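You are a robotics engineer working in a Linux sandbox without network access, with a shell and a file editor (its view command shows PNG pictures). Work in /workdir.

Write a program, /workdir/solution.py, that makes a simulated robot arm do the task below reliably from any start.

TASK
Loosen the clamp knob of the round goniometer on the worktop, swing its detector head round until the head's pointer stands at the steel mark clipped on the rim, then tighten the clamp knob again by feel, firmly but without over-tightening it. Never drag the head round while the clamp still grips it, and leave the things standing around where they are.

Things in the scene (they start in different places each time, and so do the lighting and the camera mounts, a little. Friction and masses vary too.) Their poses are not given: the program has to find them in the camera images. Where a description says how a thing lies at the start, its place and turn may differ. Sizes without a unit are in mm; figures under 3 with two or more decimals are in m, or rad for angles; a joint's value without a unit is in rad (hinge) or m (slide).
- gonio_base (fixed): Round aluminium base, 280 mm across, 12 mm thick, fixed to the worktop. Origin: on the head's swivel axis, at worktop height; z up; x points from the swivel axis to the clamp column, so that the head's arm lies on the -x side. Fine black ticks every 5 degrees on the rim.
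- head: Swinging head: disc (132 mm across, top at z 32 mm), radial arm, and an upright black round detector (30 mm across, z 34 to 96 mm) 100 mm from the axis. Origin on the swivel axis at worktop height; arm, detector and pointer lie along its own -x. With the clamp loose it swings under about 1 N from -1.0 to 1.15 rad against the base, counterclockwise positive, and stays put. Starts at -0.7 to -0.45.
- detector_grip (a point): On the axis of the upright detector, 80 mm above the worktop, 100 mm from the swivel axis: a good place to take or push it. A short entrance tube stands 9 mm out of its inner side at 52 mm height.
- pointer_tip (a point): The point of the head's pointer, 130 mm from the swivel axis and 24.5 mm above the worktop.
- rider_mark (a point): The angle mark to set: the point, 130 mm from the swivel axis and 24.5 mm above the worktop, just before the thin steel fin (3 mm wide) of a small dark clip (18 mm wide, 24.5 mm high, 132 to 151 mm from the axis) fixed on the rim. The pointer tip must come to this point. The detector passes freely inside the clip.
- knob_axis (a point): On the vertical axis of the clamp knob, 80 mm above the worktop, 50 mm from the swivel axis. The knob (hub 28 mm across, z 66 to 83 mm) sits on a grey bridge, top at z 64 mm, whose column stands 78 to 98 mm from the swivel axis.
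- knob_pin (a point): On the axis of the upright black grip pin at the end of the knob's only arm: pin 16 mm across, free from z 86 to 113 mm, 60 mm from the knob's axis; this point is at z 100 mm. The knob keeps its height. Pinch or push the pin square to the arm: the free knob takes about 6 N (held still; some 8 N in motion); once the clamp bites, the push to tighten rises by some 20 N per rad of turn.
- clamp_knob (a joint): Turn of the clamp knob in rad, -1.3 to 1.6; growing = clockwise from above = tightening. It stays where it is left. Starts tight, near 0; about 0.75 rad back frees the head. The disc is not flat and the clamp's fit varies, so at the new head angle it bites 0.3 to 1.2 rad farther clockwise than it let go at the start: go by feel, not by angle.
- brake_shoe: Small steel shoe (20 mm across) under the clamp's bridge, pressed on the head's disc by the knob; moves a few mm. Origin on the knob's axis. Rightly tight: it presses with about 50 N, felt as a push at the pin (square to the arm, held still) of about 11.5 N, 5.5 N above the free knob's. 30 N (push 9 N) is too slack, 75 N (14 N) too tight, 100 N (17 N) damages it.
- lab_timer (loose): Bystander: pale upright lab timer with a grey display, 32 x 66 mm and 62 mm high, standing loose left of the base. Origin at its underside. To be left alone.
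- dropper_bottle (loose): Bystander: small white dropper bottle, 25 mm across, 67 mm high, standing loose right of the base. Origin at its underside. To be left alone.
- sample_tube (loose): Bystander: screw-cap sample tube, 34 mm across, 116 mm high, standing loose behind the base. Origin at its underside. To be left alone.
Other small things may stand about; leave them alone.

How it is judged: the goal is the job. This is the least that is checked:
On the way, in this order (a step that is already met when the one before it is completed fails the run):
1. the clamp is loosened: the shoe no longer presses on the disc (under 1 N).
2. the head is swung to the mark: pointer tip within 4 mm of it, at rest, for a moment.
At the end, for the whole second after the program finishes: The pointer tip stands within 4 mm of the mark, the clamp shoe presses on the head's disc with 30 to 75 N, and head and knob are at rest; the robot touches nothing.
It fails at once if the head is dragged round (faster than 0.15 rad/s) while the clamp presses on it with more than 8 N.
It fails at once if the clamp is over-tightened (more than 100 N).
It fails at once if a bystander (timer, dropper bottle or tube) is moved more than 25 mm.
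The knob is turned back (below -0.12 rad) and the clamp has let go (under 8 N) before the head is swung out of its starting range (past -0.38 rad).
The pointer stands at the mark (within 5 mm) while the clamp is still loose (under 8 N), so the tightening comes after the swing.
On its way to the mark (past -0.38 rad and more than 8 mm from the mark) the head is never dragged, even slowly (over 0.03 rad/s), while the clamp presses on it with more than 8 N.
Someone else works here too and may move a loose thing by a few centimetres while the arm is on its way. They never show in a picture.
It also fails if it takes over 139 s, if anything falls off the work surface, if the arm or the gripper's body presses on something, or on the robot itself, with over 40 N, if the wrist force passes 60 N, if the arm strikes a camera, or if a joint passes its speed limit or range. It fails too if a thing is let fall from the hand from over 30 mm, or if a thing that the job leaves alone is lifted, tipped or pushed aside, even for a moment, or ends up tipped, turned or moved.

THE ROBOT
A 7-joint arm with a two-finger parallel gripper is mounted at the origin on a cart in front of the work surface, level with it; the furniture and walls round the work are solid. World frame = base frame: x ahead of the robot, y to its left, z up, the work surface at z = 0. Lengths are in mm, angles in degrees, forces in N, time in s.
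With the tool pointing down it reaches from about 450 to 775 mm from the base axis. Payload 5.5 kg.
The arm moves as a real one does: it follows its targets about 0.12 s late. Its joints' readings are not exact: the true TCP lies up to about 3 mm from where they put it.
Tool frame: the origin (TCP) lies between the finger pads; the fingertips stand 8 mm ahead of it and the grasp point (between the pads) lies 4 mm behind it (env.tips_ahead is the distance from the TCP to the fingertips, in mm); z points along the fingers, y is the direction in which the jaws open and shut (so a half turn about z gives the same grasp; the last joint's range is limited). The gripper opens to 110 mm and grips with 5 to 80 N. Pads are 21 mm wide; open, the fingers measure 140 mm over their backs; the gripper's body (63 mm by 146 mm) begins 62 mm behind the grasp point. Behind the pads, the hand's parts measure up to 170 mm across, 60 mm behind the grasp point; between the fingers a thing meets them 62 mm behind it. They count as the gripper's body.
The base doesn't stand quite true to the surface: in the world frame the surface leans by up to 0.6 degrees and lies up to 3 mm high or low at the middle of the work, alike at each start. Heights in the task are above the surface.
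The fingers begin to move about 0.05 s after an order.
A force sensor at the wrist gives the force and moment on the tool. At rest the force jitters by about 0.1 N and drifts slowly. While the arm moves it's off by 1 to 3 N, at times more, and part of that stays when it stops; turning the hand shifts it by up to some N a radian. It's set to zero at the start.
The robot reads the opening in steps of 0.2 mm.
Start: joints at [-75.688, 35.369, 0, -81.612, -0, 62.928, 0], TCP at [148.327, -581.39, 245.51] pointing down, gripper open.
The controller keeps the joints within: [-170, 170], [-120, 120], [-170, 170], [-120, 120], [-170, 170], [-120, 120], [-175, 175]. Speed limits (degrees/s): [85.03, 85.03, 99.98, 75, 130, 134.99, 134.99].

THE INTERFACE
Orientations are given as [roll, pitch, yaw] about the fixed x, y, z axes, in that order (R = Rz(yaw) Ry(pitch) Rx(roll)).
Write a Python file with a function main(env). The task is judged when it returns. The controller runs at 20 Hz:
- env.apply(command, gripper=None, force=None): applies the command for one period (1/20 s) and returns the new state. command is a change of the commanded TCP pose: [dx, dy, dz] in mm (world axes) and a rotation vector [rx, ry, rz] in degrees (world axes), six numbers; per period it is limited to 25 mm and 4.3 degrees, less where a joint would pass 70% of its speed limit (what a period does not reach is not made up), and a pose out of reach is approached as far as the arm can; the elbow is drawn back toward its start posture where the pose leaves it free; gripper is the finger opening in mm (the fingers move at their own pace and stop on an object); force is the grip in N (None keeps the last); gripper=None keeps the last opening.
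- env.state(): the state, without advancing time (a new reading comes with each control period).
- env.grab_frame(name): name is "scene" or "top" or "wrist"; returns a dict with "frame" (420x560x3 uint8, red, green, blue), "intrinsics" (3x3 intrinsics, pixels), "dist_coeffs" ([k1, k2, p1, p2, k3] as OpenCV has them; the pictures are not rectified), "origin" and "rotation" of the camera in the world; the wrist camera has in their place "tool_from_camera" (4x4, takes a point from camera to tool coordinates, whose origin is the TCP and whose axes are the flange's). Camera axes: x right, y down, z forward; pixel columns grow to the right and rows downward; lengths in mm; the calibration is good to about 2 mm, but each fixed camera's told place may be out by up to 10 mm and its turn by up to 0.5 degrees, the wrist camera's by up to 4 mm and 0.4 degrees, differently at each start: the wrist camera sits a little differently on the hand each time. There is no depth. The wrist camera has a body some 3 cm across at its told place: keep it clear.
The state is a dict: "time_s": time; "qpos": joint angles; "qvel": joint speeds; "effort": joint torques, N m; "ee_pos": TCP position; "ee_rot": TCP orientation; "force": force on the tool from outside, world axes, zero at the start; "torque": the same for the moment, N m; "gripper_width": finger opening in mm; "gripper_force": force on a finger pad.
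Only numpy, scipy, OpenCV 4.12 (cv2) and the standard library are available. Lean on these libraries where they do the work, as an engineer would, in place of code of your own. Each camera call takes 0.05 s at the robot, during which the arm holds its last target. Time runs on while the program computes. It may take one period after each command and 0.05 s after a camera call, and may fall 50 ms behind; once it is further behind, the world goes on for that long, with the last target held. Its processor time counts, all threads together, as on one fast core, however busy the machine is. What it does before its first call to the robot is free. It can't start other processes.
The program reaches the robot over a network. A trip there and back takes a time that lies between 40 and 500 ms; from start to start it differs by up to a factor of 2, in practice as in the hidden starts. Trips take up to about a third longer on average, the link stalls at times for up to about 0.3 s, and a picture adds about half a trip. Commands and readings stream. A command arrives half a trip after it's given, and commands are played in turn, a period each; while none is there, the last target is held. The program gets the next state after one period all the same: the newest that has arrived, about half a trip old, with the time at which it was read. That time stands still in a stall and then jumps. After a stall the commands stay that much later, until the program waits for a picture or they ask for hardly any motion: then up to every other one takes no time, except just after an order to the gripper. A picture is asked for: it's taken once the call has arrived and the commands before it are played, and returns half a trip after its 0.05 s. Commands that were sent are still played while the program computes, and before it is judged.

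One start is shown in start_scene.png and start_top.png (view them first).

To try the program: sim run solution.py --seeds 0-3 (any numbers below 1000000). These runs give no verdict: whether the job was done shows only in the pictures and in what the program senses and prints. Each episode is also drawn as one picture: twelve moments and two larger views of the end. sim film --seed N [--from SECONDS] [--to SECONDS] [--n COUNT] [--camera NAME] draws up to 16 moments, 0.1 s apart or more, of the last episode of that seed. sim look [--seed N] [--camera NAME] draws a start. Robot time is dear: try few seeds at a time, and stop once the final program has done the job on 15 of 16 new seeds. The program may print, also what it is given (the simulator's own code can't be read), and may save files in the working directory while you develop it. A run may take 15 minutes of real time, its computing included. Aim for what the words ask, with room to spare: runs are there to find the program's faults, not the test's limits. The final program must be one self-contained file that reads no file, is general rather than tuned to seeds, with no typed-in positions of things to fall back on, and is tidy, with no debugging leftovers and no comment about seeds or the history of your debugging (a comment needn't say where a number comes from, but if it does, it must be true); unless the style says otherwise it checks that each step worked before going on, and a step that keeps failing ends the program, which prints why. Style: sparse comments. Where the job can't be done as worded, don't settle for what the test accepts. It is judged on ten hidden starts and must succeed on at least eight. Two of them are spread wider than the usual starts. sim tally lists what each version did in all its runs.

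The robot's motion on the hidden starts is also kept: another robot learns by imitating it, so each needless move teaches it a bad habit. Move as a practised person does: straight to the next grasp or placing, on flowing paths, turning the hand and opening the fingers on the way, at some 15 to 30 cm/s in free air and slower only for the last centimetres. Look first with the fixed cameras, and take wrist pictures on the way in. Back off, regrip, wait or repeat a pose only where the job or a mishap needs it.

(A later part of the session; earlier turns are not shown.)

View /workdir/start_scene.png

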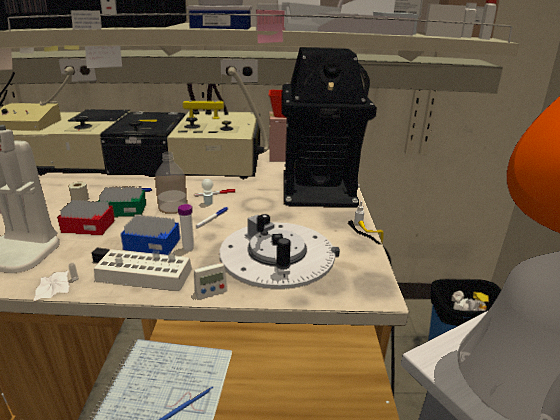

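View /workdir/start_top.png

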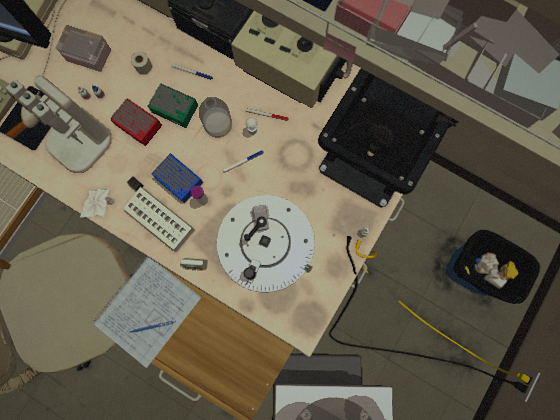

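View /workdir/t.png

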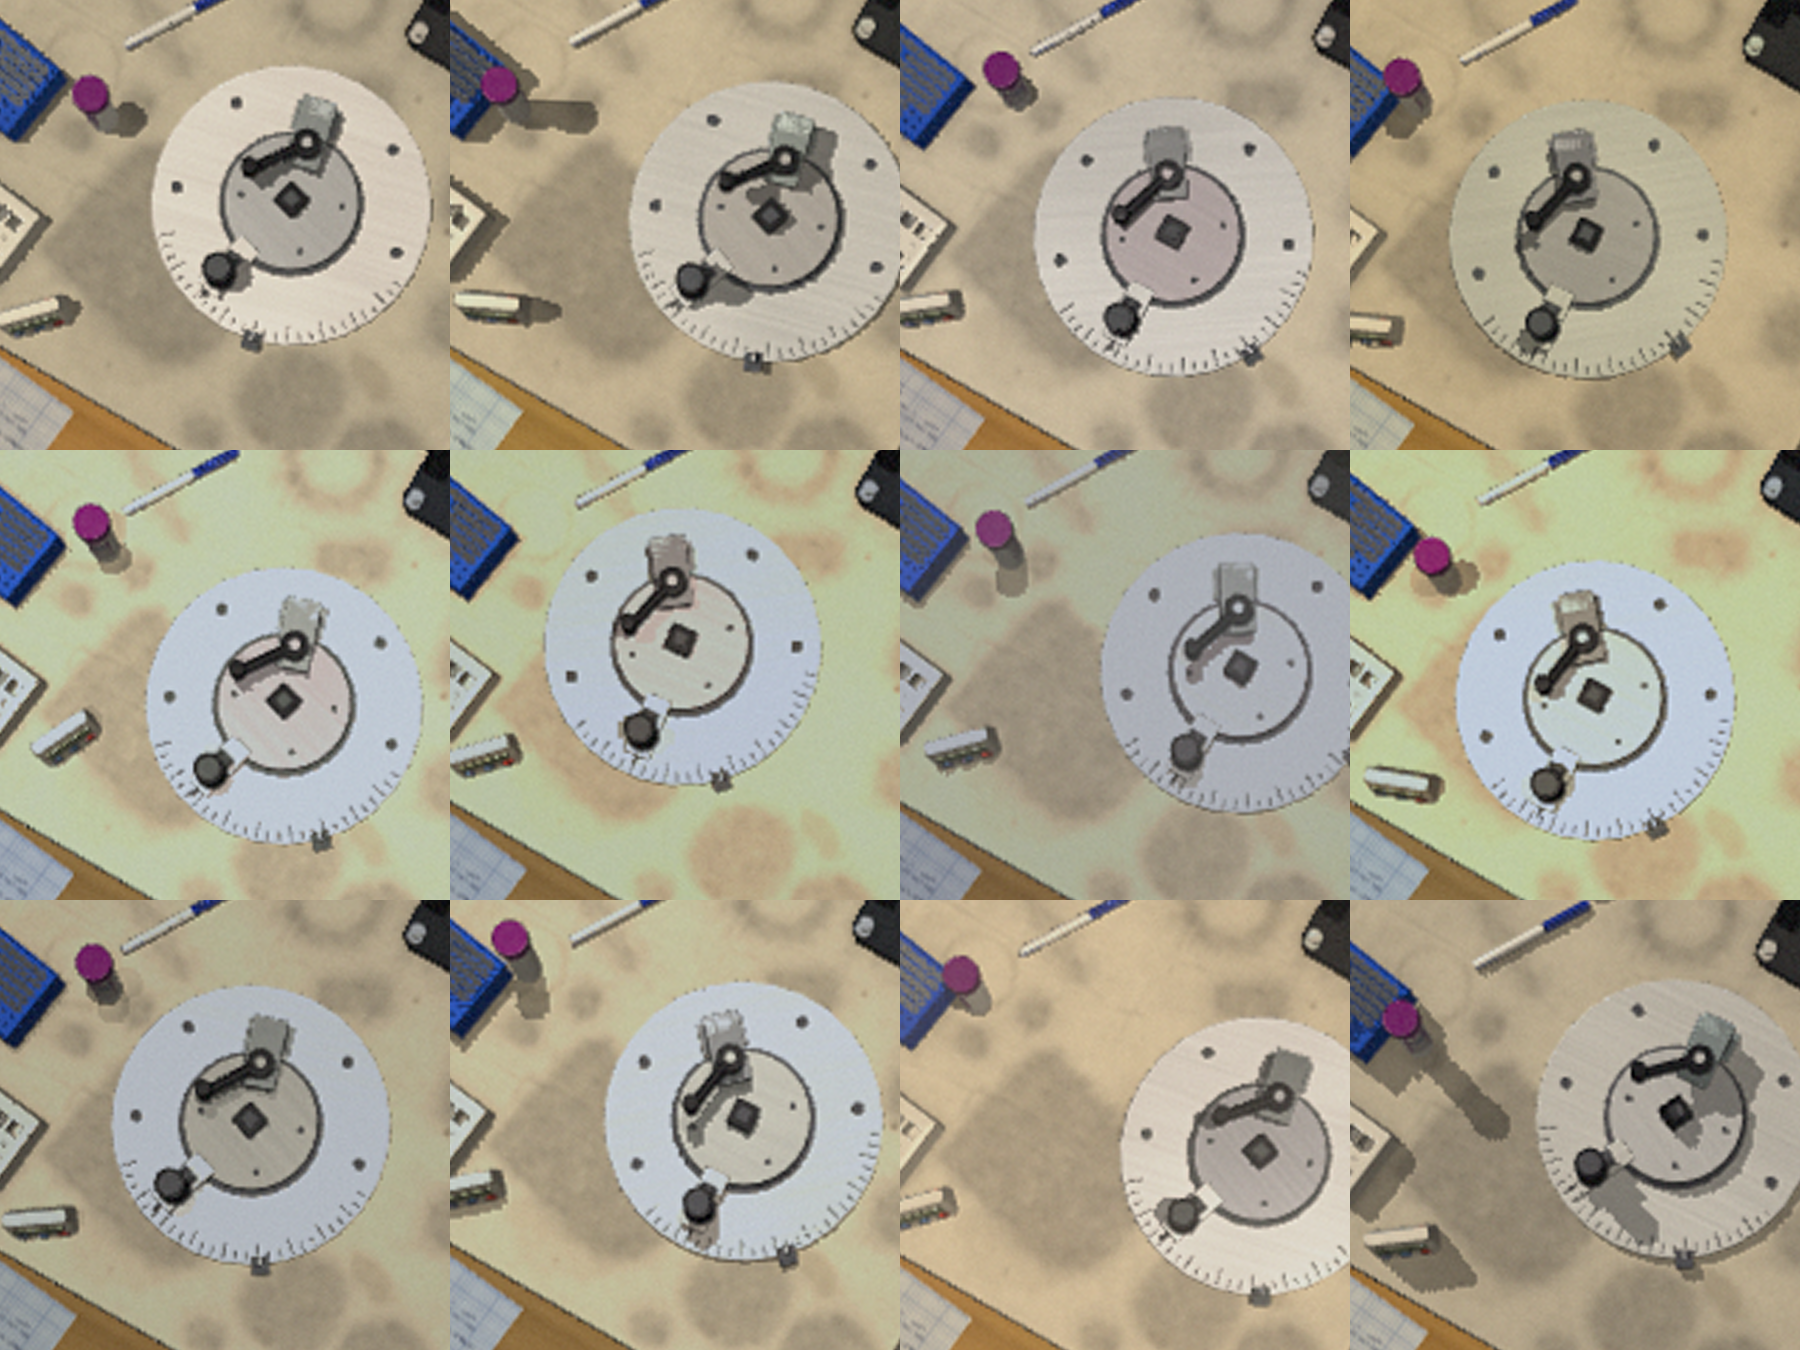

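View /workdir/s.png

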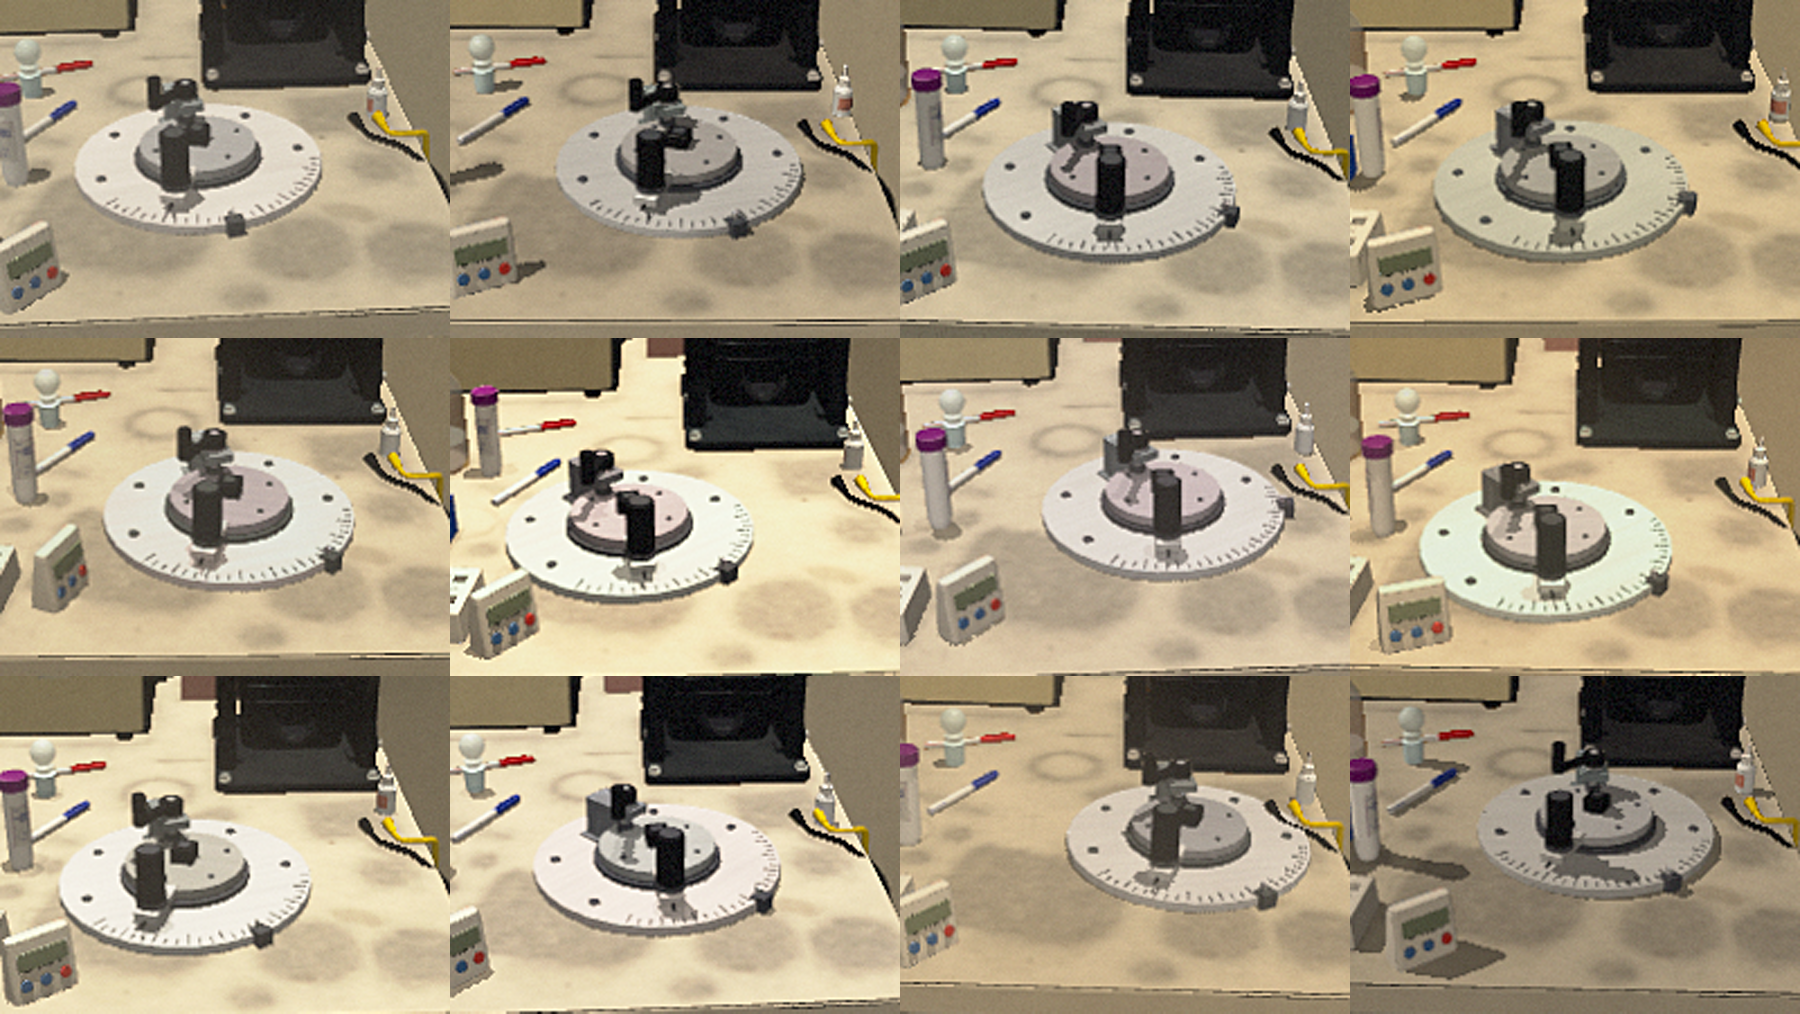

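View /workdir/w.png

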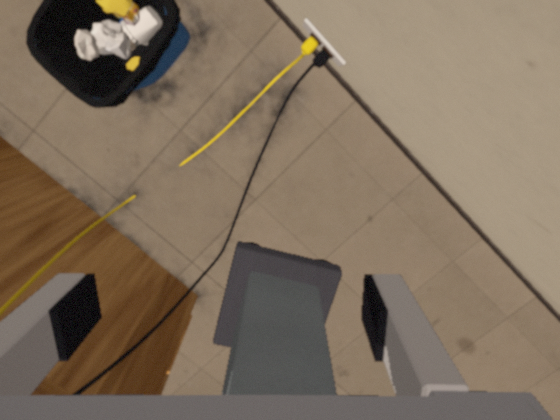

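```bash
cd /workdir; cat > probe2.py <<'E'
import numpy as np, cv2, pickle, time
from scipy.spatial.transform import Rotation as Ro
def main(env):
    s=env.state(); cur=np.r_[s['ee_pos'],s['ee_rot'][2]]
    log=[]; out={'top':env.grab_frame('top'),'w':[]}
    def go(f,T,g=None):
        nonlocal cur
        n=int(T*20)
        for i in range(1,n+1):
            u=i/n; p=f(u*u*(3-2*u)); d=p-cur; cur=p
            log.append((cur,env.apply([*d[:3],0,0,d[3]],gripper=g)))
    def line(b,T,g=None):
        a=cur.copy(); go(lambda u:a+(np.array(b)-a)*u,T,g)
    def snap():
        f=env.grab_frame('wrist'); s=env.state(); out['w'].append((f,s,cur.copy())); print(s['time_s'],s['ee_pos']-cur[:3],s['ee_rot'],s['qpos'].round(),s['force'])
    snap()
    a=cur.copy(); b=np.array([575,190,230,126.]); m=np.array([450,-190,260,115.])
    go(lambda u:(1-u)**2*a+2*u*(1-u)*(m+[160,-40,0,0])*[.92,1,1,1]+u*u*b,4.5,44)
    snap(); snap()
    line([575,190,150,126],1);line(cur,.3);snap()
    line([560,160,150,170],1);line(cur,.3);snap()
    line([480,190,140,150],1);line(cur,.3);snap()
    out['log']=log
    pickle.dump(out,open('d/q_%d.pkl'%(out['top']['origin'][0]*100),'wb'))
E
sim run probe2.py --seeds 0-1; ls d pics
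```

```text
seed 0: ran (14.11 s)
  peaks (forces smoothed over 0.04 s; joint_speed as a share of its limit): {'wrist_N': 4.59, 'joint_speed': 0.44}
  printed:
    1.0167 [-0.00752308  0.00352401 -0.00251355] [-1.79999734e+02  9.08819460e-02  1.04312082e+02] [-76.  35.  -0. -82.  -0.  63.  -0.] [-0.13418845 -0.17006802 -0.14424316]
    6.2083 [-0.02750076  0.04655985 -0.00280828] [1.79999153e+02 8.87057470e-02 1.26006366e+02] [ 13.  37.   8. -81.  -6.  62.  76.] [-1.68997329  0.14017643 -0.21840446]
    6.8583 [-0.00426695  0.00399216 -0.00162203] [-1.79999931e+02  9.12533157e-02  1.26000133e+02] [ 13.  37.   8. -81.  -6.  62.  76.] [-1.86420723  0.10316668 -0.20596639]
    8.7167 [-0.00061916 -0.00156219  0.00217478] [1.79999707e+02 9.20222510e-02 1.25999590e+02] [ 15.  43.   5. -84.  -4.  53.  75.] [-1.63410562 -0.04332143  0.19187935]
    10.625 [-0.0118054   0.01424017 -0.0002057 ] [-1.79999156e+02  9.11354001e-02  1.70000826e+02] [  9.  41.  11. -89.  -9.  51.  32.] [-4.24758795 -1.58015497  0.10075087]
    12.5917 [-0.00192316  0.0035716  -0.00253641] [-1.79999956e+02  9.14666482e-02  1.50000096e+02] [  19.   35.    3. -102.   -3.   44.   54.] [-3.38863235 -0.3901529  -0.09366013]
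seed 1: ran (15.97 s)
  peaks (forces smoothed over 0.04 s; joint_speed as a share of its limit): {'wrist_N': 2.32, 'joint_speed': 0.45}
  printed:
    1.4917 [ 0.00109983 -0.00098068 -0.0023582 ] [-1.79999711e+02  9.08941483e-02  1.04312686e+02] [-76.  35.  -0. -82.  -0.  63.   0.] [0.02264898 0.22320912 0.02739285]
    6.8333 [-0.00941253 -0.04446403  0.00260099] [-1.79999998e+02  9.10924997e-02  1.26001327e+02] [ 13.  37.   8. -81.  -6.  62.  76.] [ 0.74578756  0.77530888 -0.013952  ]
    7.75 [-0.00240595 -0.00325827  0.00427883] [-1.79999799e+02  9.09052303e-02  1.25999716e+02] [ 13.  37.   8. -81.  -6.  62.  76.] [0.82462198 0.610831   0.18031185]
    10.0167 [-0.00723386  0.02654971  0.00809087] [1.79999160e+02 9.07922219e-02 1.26003897e+02] [ 15.  43.   5. -84.  -4.  53.  75.] [0.78506736 1.03491303 0.01292814]
    12.1583 [-0.00166618  0.01922142  0.01368272] [1.79999015e+02 9.20424310e-02 1.70001172e+02] [  9.  41.  11. -89.  -9.  51.  32.] [1.24593175 2.96865164 0.05545026]
    14.375 [0.00155791 0.00065901 0.00223956] [-1.79999895e+02  9.22774411e-02  1.50001739e+02] [  19.   35.    3. -102.   -3.   44.   54.] [1.11887686 2.14604699 0.05634125]
seed 0 drawn, picture: /workdir/pics/film_14_0.png
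seed 1 drawn, picture: /workdir/pics/film_14_1.png
2 run
d:
p_1799221597963.pkl
p_1799221609829.pkl
p_1799221610018.pkl
p_1799221610468.pkl
p_1799221610610.pkl
p_1799221614283.pkl
p_1799221614499.pkl
p_1799221615349.pkl
p_1799221615456.pkl
p_1799221618252.pkl
p_1799221618259.pkl
p_1799221619295.pkl
q_37217.pkl
q_37733.pkl

pics:
film_14_0.png
film_14_1.png
```

```bash
cd /workdir; cat > v.py <<'E'
import numpy as np, cv2, pickle, glob
L=[]
for p in sorted(glob.glob('d/q_*.pkl')):
    o=pickle.load(open(p,'rb')); print(o['w'][0][0]['tool_from_camera'])
    L.append([cv2.resize(o['w'][i][0]['frame'][...,::-1],None,fx=1.6,fy=1.6,interpolation=cv2.INTER_CUBIC) for i in (1,3,4,5)])
cv2.imwrite('a.png',np.vstack([np.hstack(L[0][:2]),np.hstack(L[0][2:])]))
cv2.imwrite('b.png',np.vstack([np.hstack(L[1][:2]),np.hstack(L[1][2:])]))
F=[pickle.load(open(p,'rb'))['wrist'] for p in sorted(glob.glob('d/p_*.pkl'))]
for f in F: print(f['tool_from_camera'][:3,3].round(2),f['tool_from_camera'][:3,2].round(4),f['intrinsics'][0])
L=[f['frame'][250:,:,::-1] for f in F]
cv2.imwrite('w.png',np.vstack([np.hstack(L[i:i+3]) for i in(0,3,6,9)]))
E
python3 v.py
```

View /workdir/a.png

View /workdir/b.png

View /workdir/w.png

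View /workdir/pics/film_14_0.png

```text
[[-7.59344765e-04  9.48657162e-01  3.16305251e-01 -8.17498453e+01]
 [-9.99999633e-01 -5.94579372e-04 -6.17417845e-04 -2.35904002e+01]
 [-3.97649284e-04 -3.16305603e-01  9.48657265e-01 -1.28785920e+02]
 [ 0.00000000e+00  0.00000000e+00  0.00000000e+00  1.00000000e+00]]
[[-7.59344765e-04  9.48657162e-01  3.16305251e-01 -8.17496473e+01]
 [-9.99999633e-01 -5.94579372e-04 -6.17417845e-04 -2.35932045e+01]
 [-3.97649284e-04 -3.16305603e-01  9.48657265e-01 -1.28787193e+02]
 [ 0.00000000e+00  0.00000000e+00  0.00000000e+00  1.00000000e+00]]
[ -81.75  -23.59 -128.79] [ 3.163e-01 -6.000e-04  9.487e-01] [378.66797324   0.         282.57262424]
[ -81.75  -23.59 -128.78] [ 3.163e-01 -6.000e-04  9.487e-01] [378.66797324   0.         282.57262424]
[ -81.75  -23.59 -128.79] [ 3.163e-01 -6.000e-04  9.487e-01] [378.66797324   0.         282.57262424]
[ -81.75  -23.59 -128.79] [ 3.163e-01 -6.000e-04  9.487e-01] [378.66797324   0.         282.57262424]
[ -81.75  -23.59 -128.79] [ 3.163e-01 -6.000e-04  9.487e-01] [378.66797324   0.         282.57262424]
[ -81.75  -23.59 -128.78] [ 3.163e-01 -6.000e-04  9.487e-01] [378.66797324   0.         282.57262424]
[ -81.75  -23.59 -128.79] [ 3.163e-01 -6.000e-04  9.487e-01] [378.66797324   0.         282.57262424]
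[ -81.75  -23.59 -128.78] [ 3.163e-01 -6.000e-04  9.487e-01] [378.66797324   0.         282.57262424]
[ -81.75  -23.59 -128.79] [ 3.163e-01 -6.000e-04  9.487e-01] [378.66797324   0.         282.57262424]
[ -81.75  -23.59 -128.78] [ 3.163e-01 -6.000e-04  9.487e-01] [378.66797324   0.         282.57262424]
[ -81.75  -23.59 -128.79] [ 3.163e-01 -6.000e-04  9.487e-01] [378.66797324   0.         282.57262424]
[ -81.75  -23.58 -128.78] [ 3.163e-01 -6.000e-04  9.487e-01] [378.66797324   0.         282.57262424]
```

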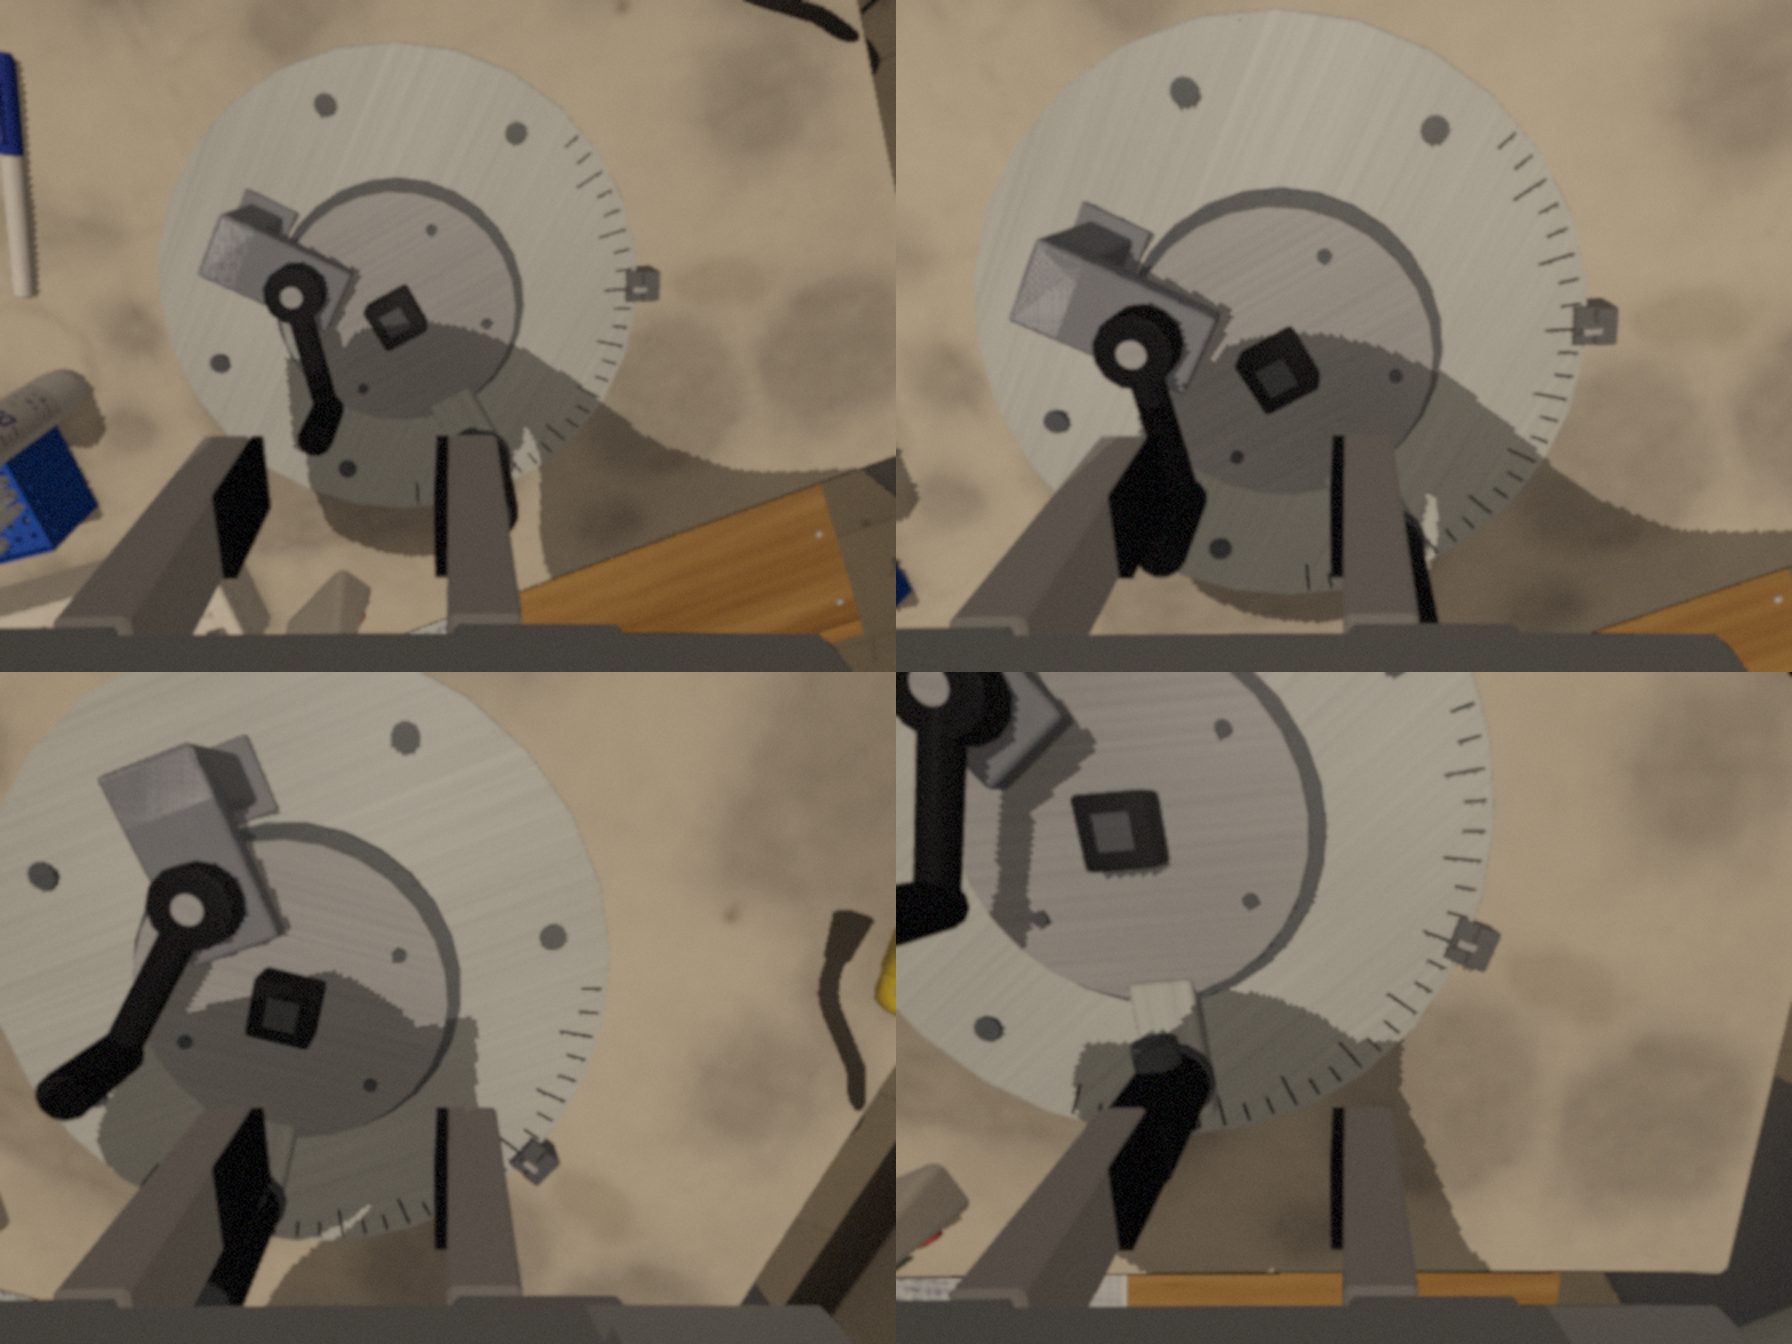

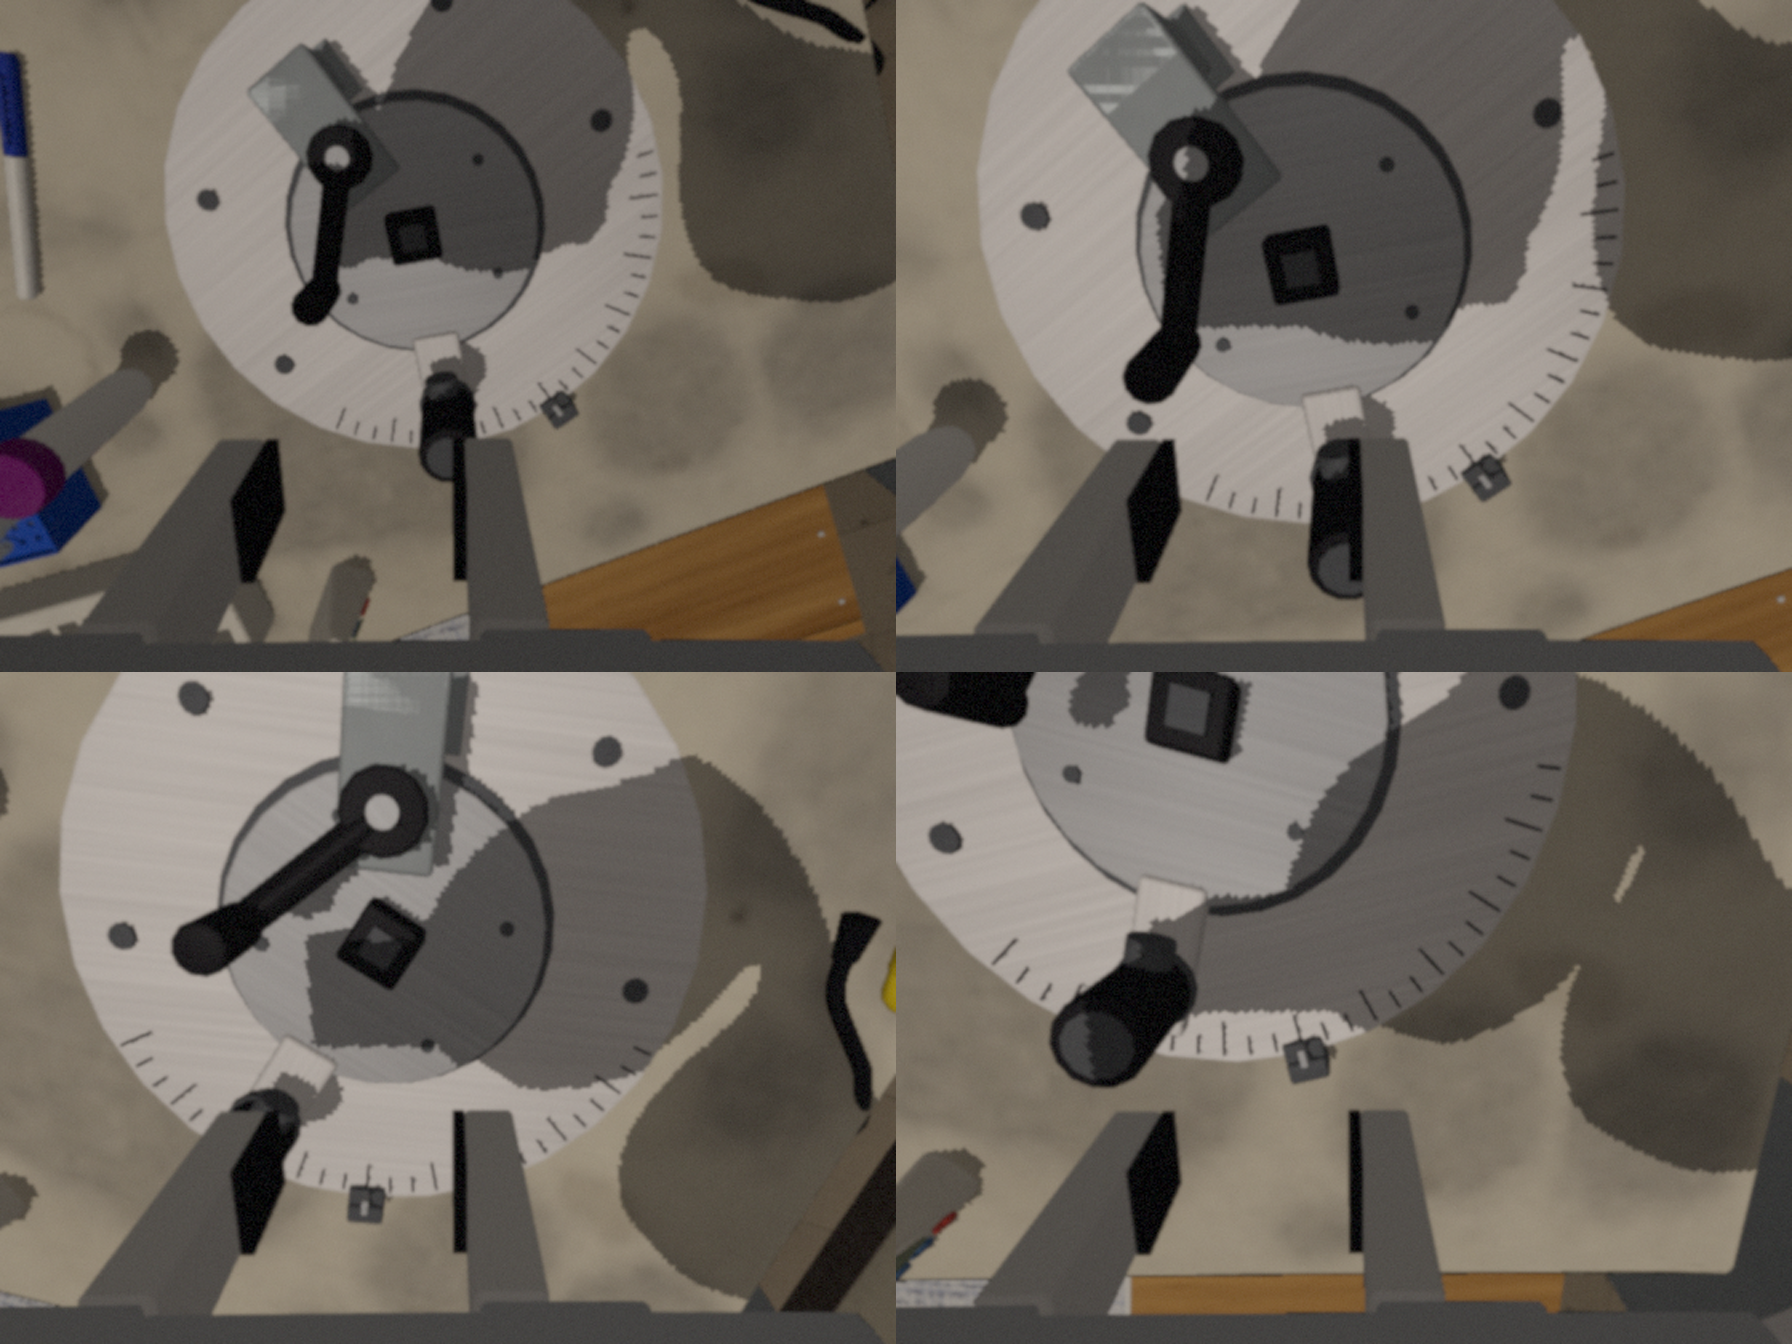

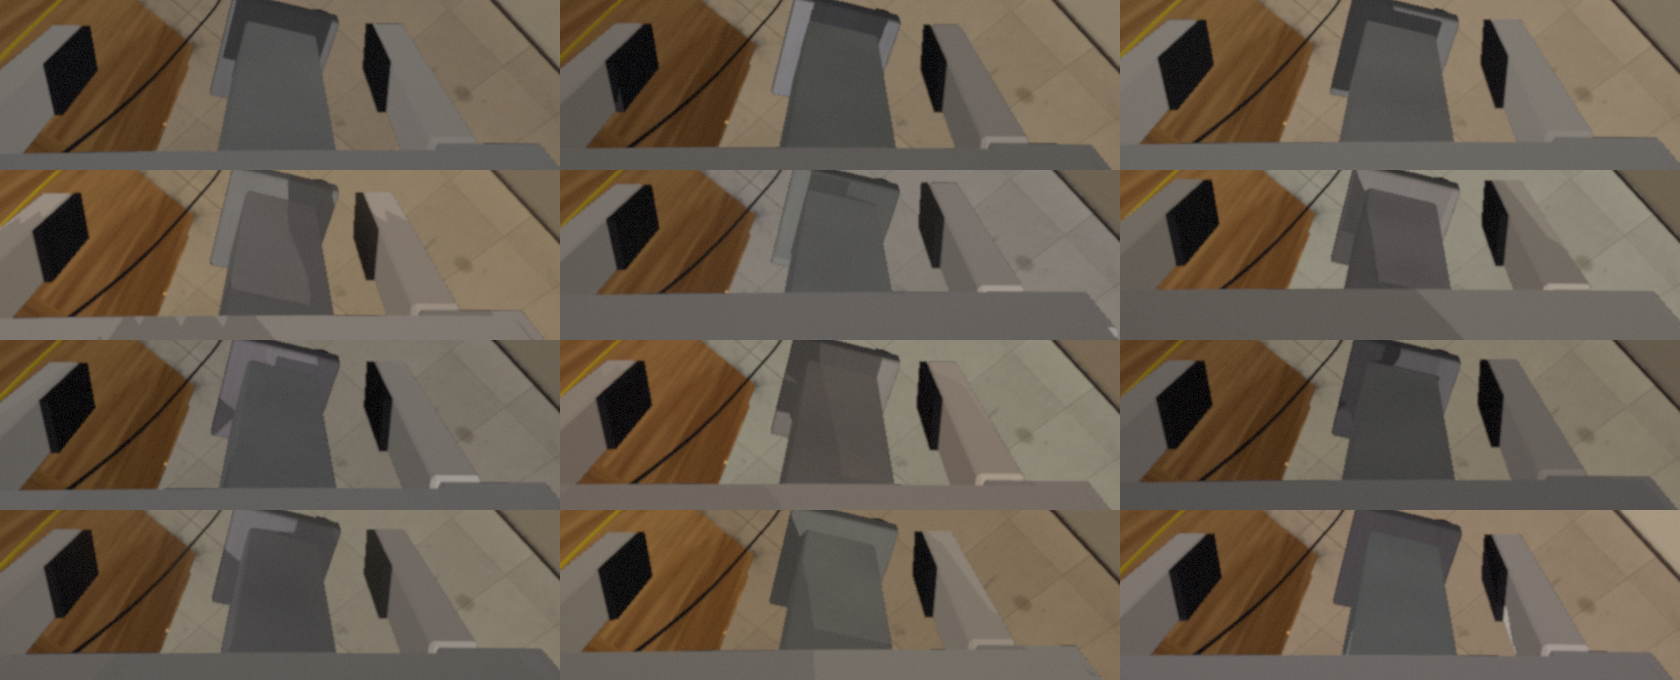

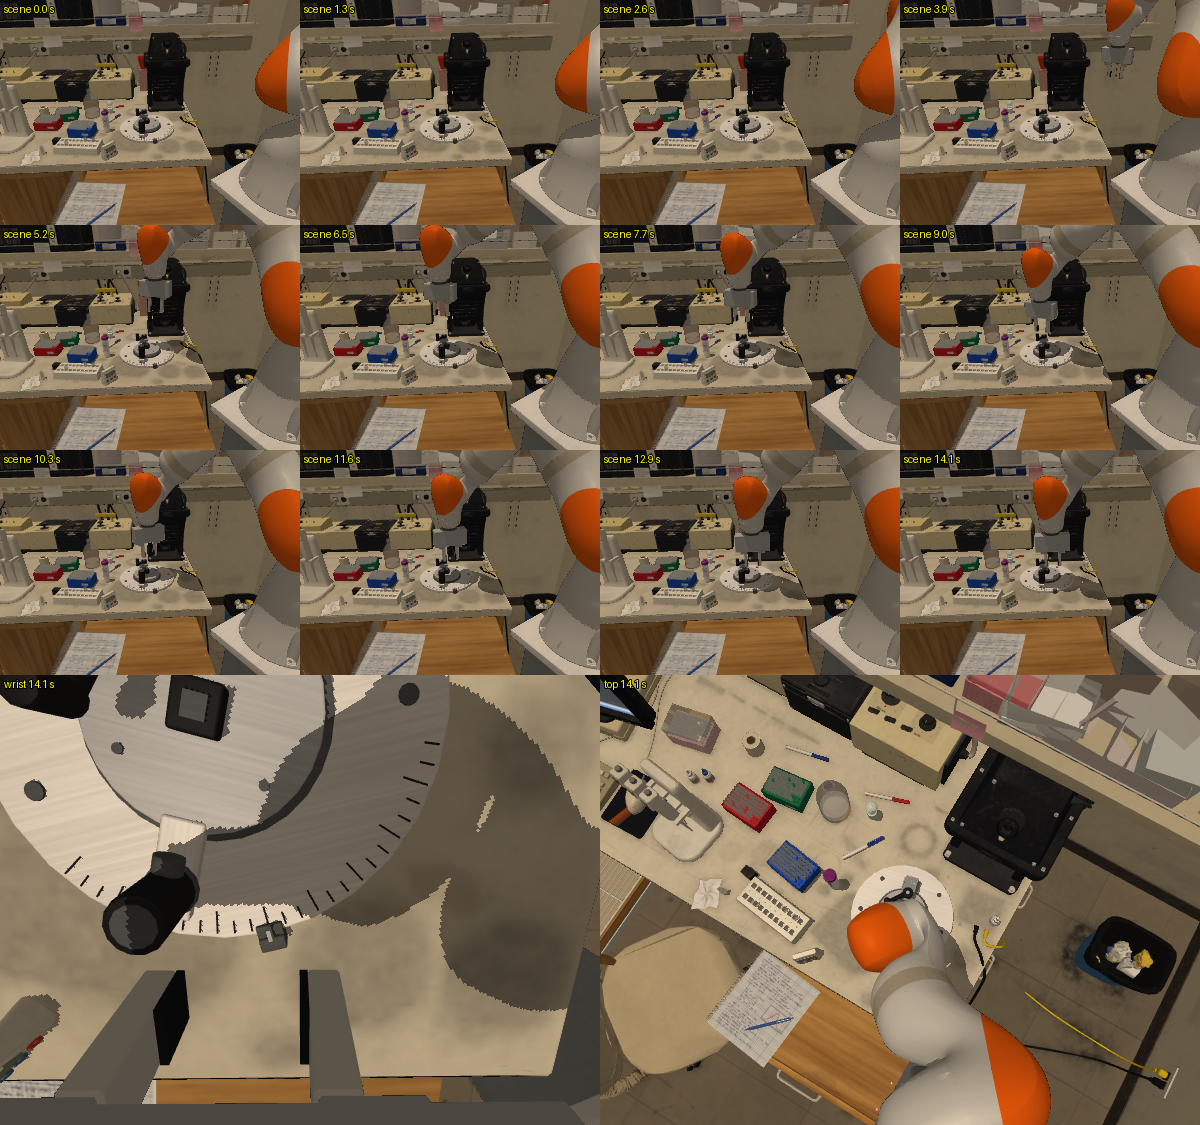

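```bash
cd /workdir; cat > geo.py <<'E'
import numpy as np, cv2, pickle, glob
from scipy.spatial.transform import Rotation as Ro
from scipy.optimize import least_squares
np.set_printoptions(suppress=True,precision=2,linewidth=150)
O=[pickle.load(open(p,'rb')) for p in sorted(glob.glob('d/q_*.pkl'))]
def pr(f,s,P,m):
    Rt=Ro.from_euler('xyz',s['ee_rot'],degrees=True).as_matrix()
    T=f['tool_from_camera']; t=(P-s['ee_pos'])@Rt
    c=(t-T[:3,3]-m[:3])@(Ro.from_rotvec(m[3:],degrees=True).as_matrix()@T[:3,:3])
    x=c[...,:2]/c[...,2:]; x=x*(1+f['dist_coeffs'][0]*(x**2).sum(-1,keepdims=True))
    K=f['intrinsics']; return x*[K[0,0],K[1,1]]+K[:2,2]
# clicks: holes h0..h3 (ccw from the column), screws s0..s2, cap, pin top, fin
C=[{1:dict(h0=(220,363),h1=(347,468),h2=(516,133),h3=(325,104),s0=(363,388),s1=(487,323),s2=(431,230),cap=(291,297),pin=(314,438),fin=(640,290)),
    3:dict(h0=(1057,421),h1=(1220,548),h2=(1435,130),h3=(1185,92),s0=(1237,457),s1=(1396,376),s2=(1324,256),cap=(1131,354),fin=(1593,332)),
    4:dict(h0=(43,876),h2=(553,937),h3=(405,738),s0=(185,1042),s1=(370,1085),s2=(399,955),cap=(187,909),pin=(62,1094),fin=(531,1163)),
    5:dict(h1=(988,1028),s1=(1250,901),s2=(1222,729),cap=(928,688),fin=(1466,946))},
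   {1:dict(h0=(208,200),h1=(285,364),h2=(601,120),s0=(353,298),s1=(498,272),s2=(478,160),cap=(337,157),pin=(310,307),fin=(558,412)),
    3:dict(h0=(1035,215),h1=(1139,423),h2=(1547,112),s0=(1223,345),s1=(1412,312),s2=(1387,165),cap=(1191,163),pin=(1149,378),fin=(1485,481)),
    4:dict(h0=(194,697),h1=(122,935),h2=(635,991),h3=(607,751),s1=(427,1045),s2=(507,929),cap=(381,812),pin=(199,948),fin=(366,1208)),
    5:dict(h1=(945,837),h2=(1515,692),s0=(1072,774),s1=(1296,831),fin=(1303,1060),det=(1093,1044))}]
for o,c in zip(O,C):
    names=['h0','h1','h2','h3','s0','s1','s2','cap','pin','fin']
    def res(p):
        r=[p[:3]/3,p[3:6]/.3]
        for i,d in c.items():
            f,s,_=o['w'][i]
            for n,uv in d.items():
                if n in names:
                    k=names.index(n); r.append((pr(f,s,p[6+3*k:9+3*k],p[:6])-((np.array(uv)%[896,672]+.5)/1.6-.5))/.4)
        return np.concatenate(r)
    r=least_squares(res,np.r_[np.zeros(6),np.tile([570,150,30.],10)]); print(r.x[:6],np.sqrt(np.mean(r.fun**2))*.4)
    P=r.x[6:].reshape(-1,3)
    cc=least_squares(lambda q:np.linalg.norm(P[:4,:2]-q[:2],axis=1)-q[2],[570,150,100]).x
    cc[:2]=P[4:7,:2].mean(0) if 0 else cc[:2]
    print(cc,P[4:7,:2].mean(0))
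    d=P[:,:2]-cc[:2]; a=np.degrees(np.arctan2(d[:,1],d[:,0])); yaw=(a[0]+a[3])/2
    for n,dd,aa,z in zip(names,d,a,P[:,2]): print(n,np.array([np.hypot(*dd),(aa-yaw)%360,z]))
    e=P[8]-P[7]; print('yaw',yaw,'knob',np.hypot(*e[:2]),np.degrees(np.arctan2(e[1],e[0]))-yaw)
    ims=[]
    for i,z in ((3,P[:4,2].mean()),(5,P[:4,2].mean()+12.5),(1,P[:4,2].mean()+12.5)):
        A,Rr=np.meshgrid(np.radians(np.arange(110,260,.1)+yaw),np.arange(105,160,.25))
        f,s,_=o['w'][i]; uv=pr(f,s,np.stack([cc[0]+Rr*np.cos(A),cc[1]+Rr*np.sin(A),0*A+z],-1),r.x[:6]).astype('f4')
        ims.append(cv2.remap(f['frame'][...,::-1].copy(),uv[...,0],uv[...,1],cv2.INTER_CUBIC))
    o['im']=np.vstack(ims)
cv2.imwrite('a.png',cv2.convertScaleAbs(np.vstack([o['im'] for o in O]),alpha=1.4))
f,s,_=O[0]['w'][1]
im=cv2.resize(cv2.convertScaleAbs(O[1]['w'][5][0]['frame'][260:380,120:330,::-1],alpha=2),None,fx=7,fy=7,interpolation=cv2.INTER_CUBIC)
cv2.imwrite('b.png',im)
E
python3 geo.py
```

View /workdir/a.png

View /workdir/b.png

```text
[ 0.44  1.11  0.    0.68 -0.58  0.21] 0.4388984365284455
[572.76 202.02 115.56] [557.86 193.33]
h0 [116.06  45.54  11.46]
h1 [115.2   98.25  13.21]
h2 [115.92 261.43  13.96]
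h3 [115.07 314.46  13.41]
s0 [49.2  92.48 34.86]
s1 [ 51.41 199.36  33.88]
s2 [ 50.49 272.56  34.17]
cap [ 49.   359.89  84.38]
pin [ 46.83  74.78 115.01]
fin [139.76 210.44  20.71]
yaw 9.490101809442791 knob 58.288302788508425 129.0293586915339
[ 1.38  5.28 -0.01  0.86 -0.89 -0.2 ] 0.46661200274972536
[ 6326.13 -3012.32  6543.24] [576.25 157.13]
h0 [6491.27  140.44    7.89]
h1 [6594.    140.4    15.99]
h2 [6544.46  142.34   15.05]
h3 [  6543.24    219.56 -30463.65]
s0 [6571.54  140.93   35.53]
s1 [6592.06  141.61   34.13]
s2 [6533.46  141.73   35.82]
cap [6504.86  141.24   88.99]
pin [6553.74  140.95  116.89]
fin [6688.97  141.59   21.78]
yaw 9.714218538177064 knob 59.10450614384224 106.88247756410374
```

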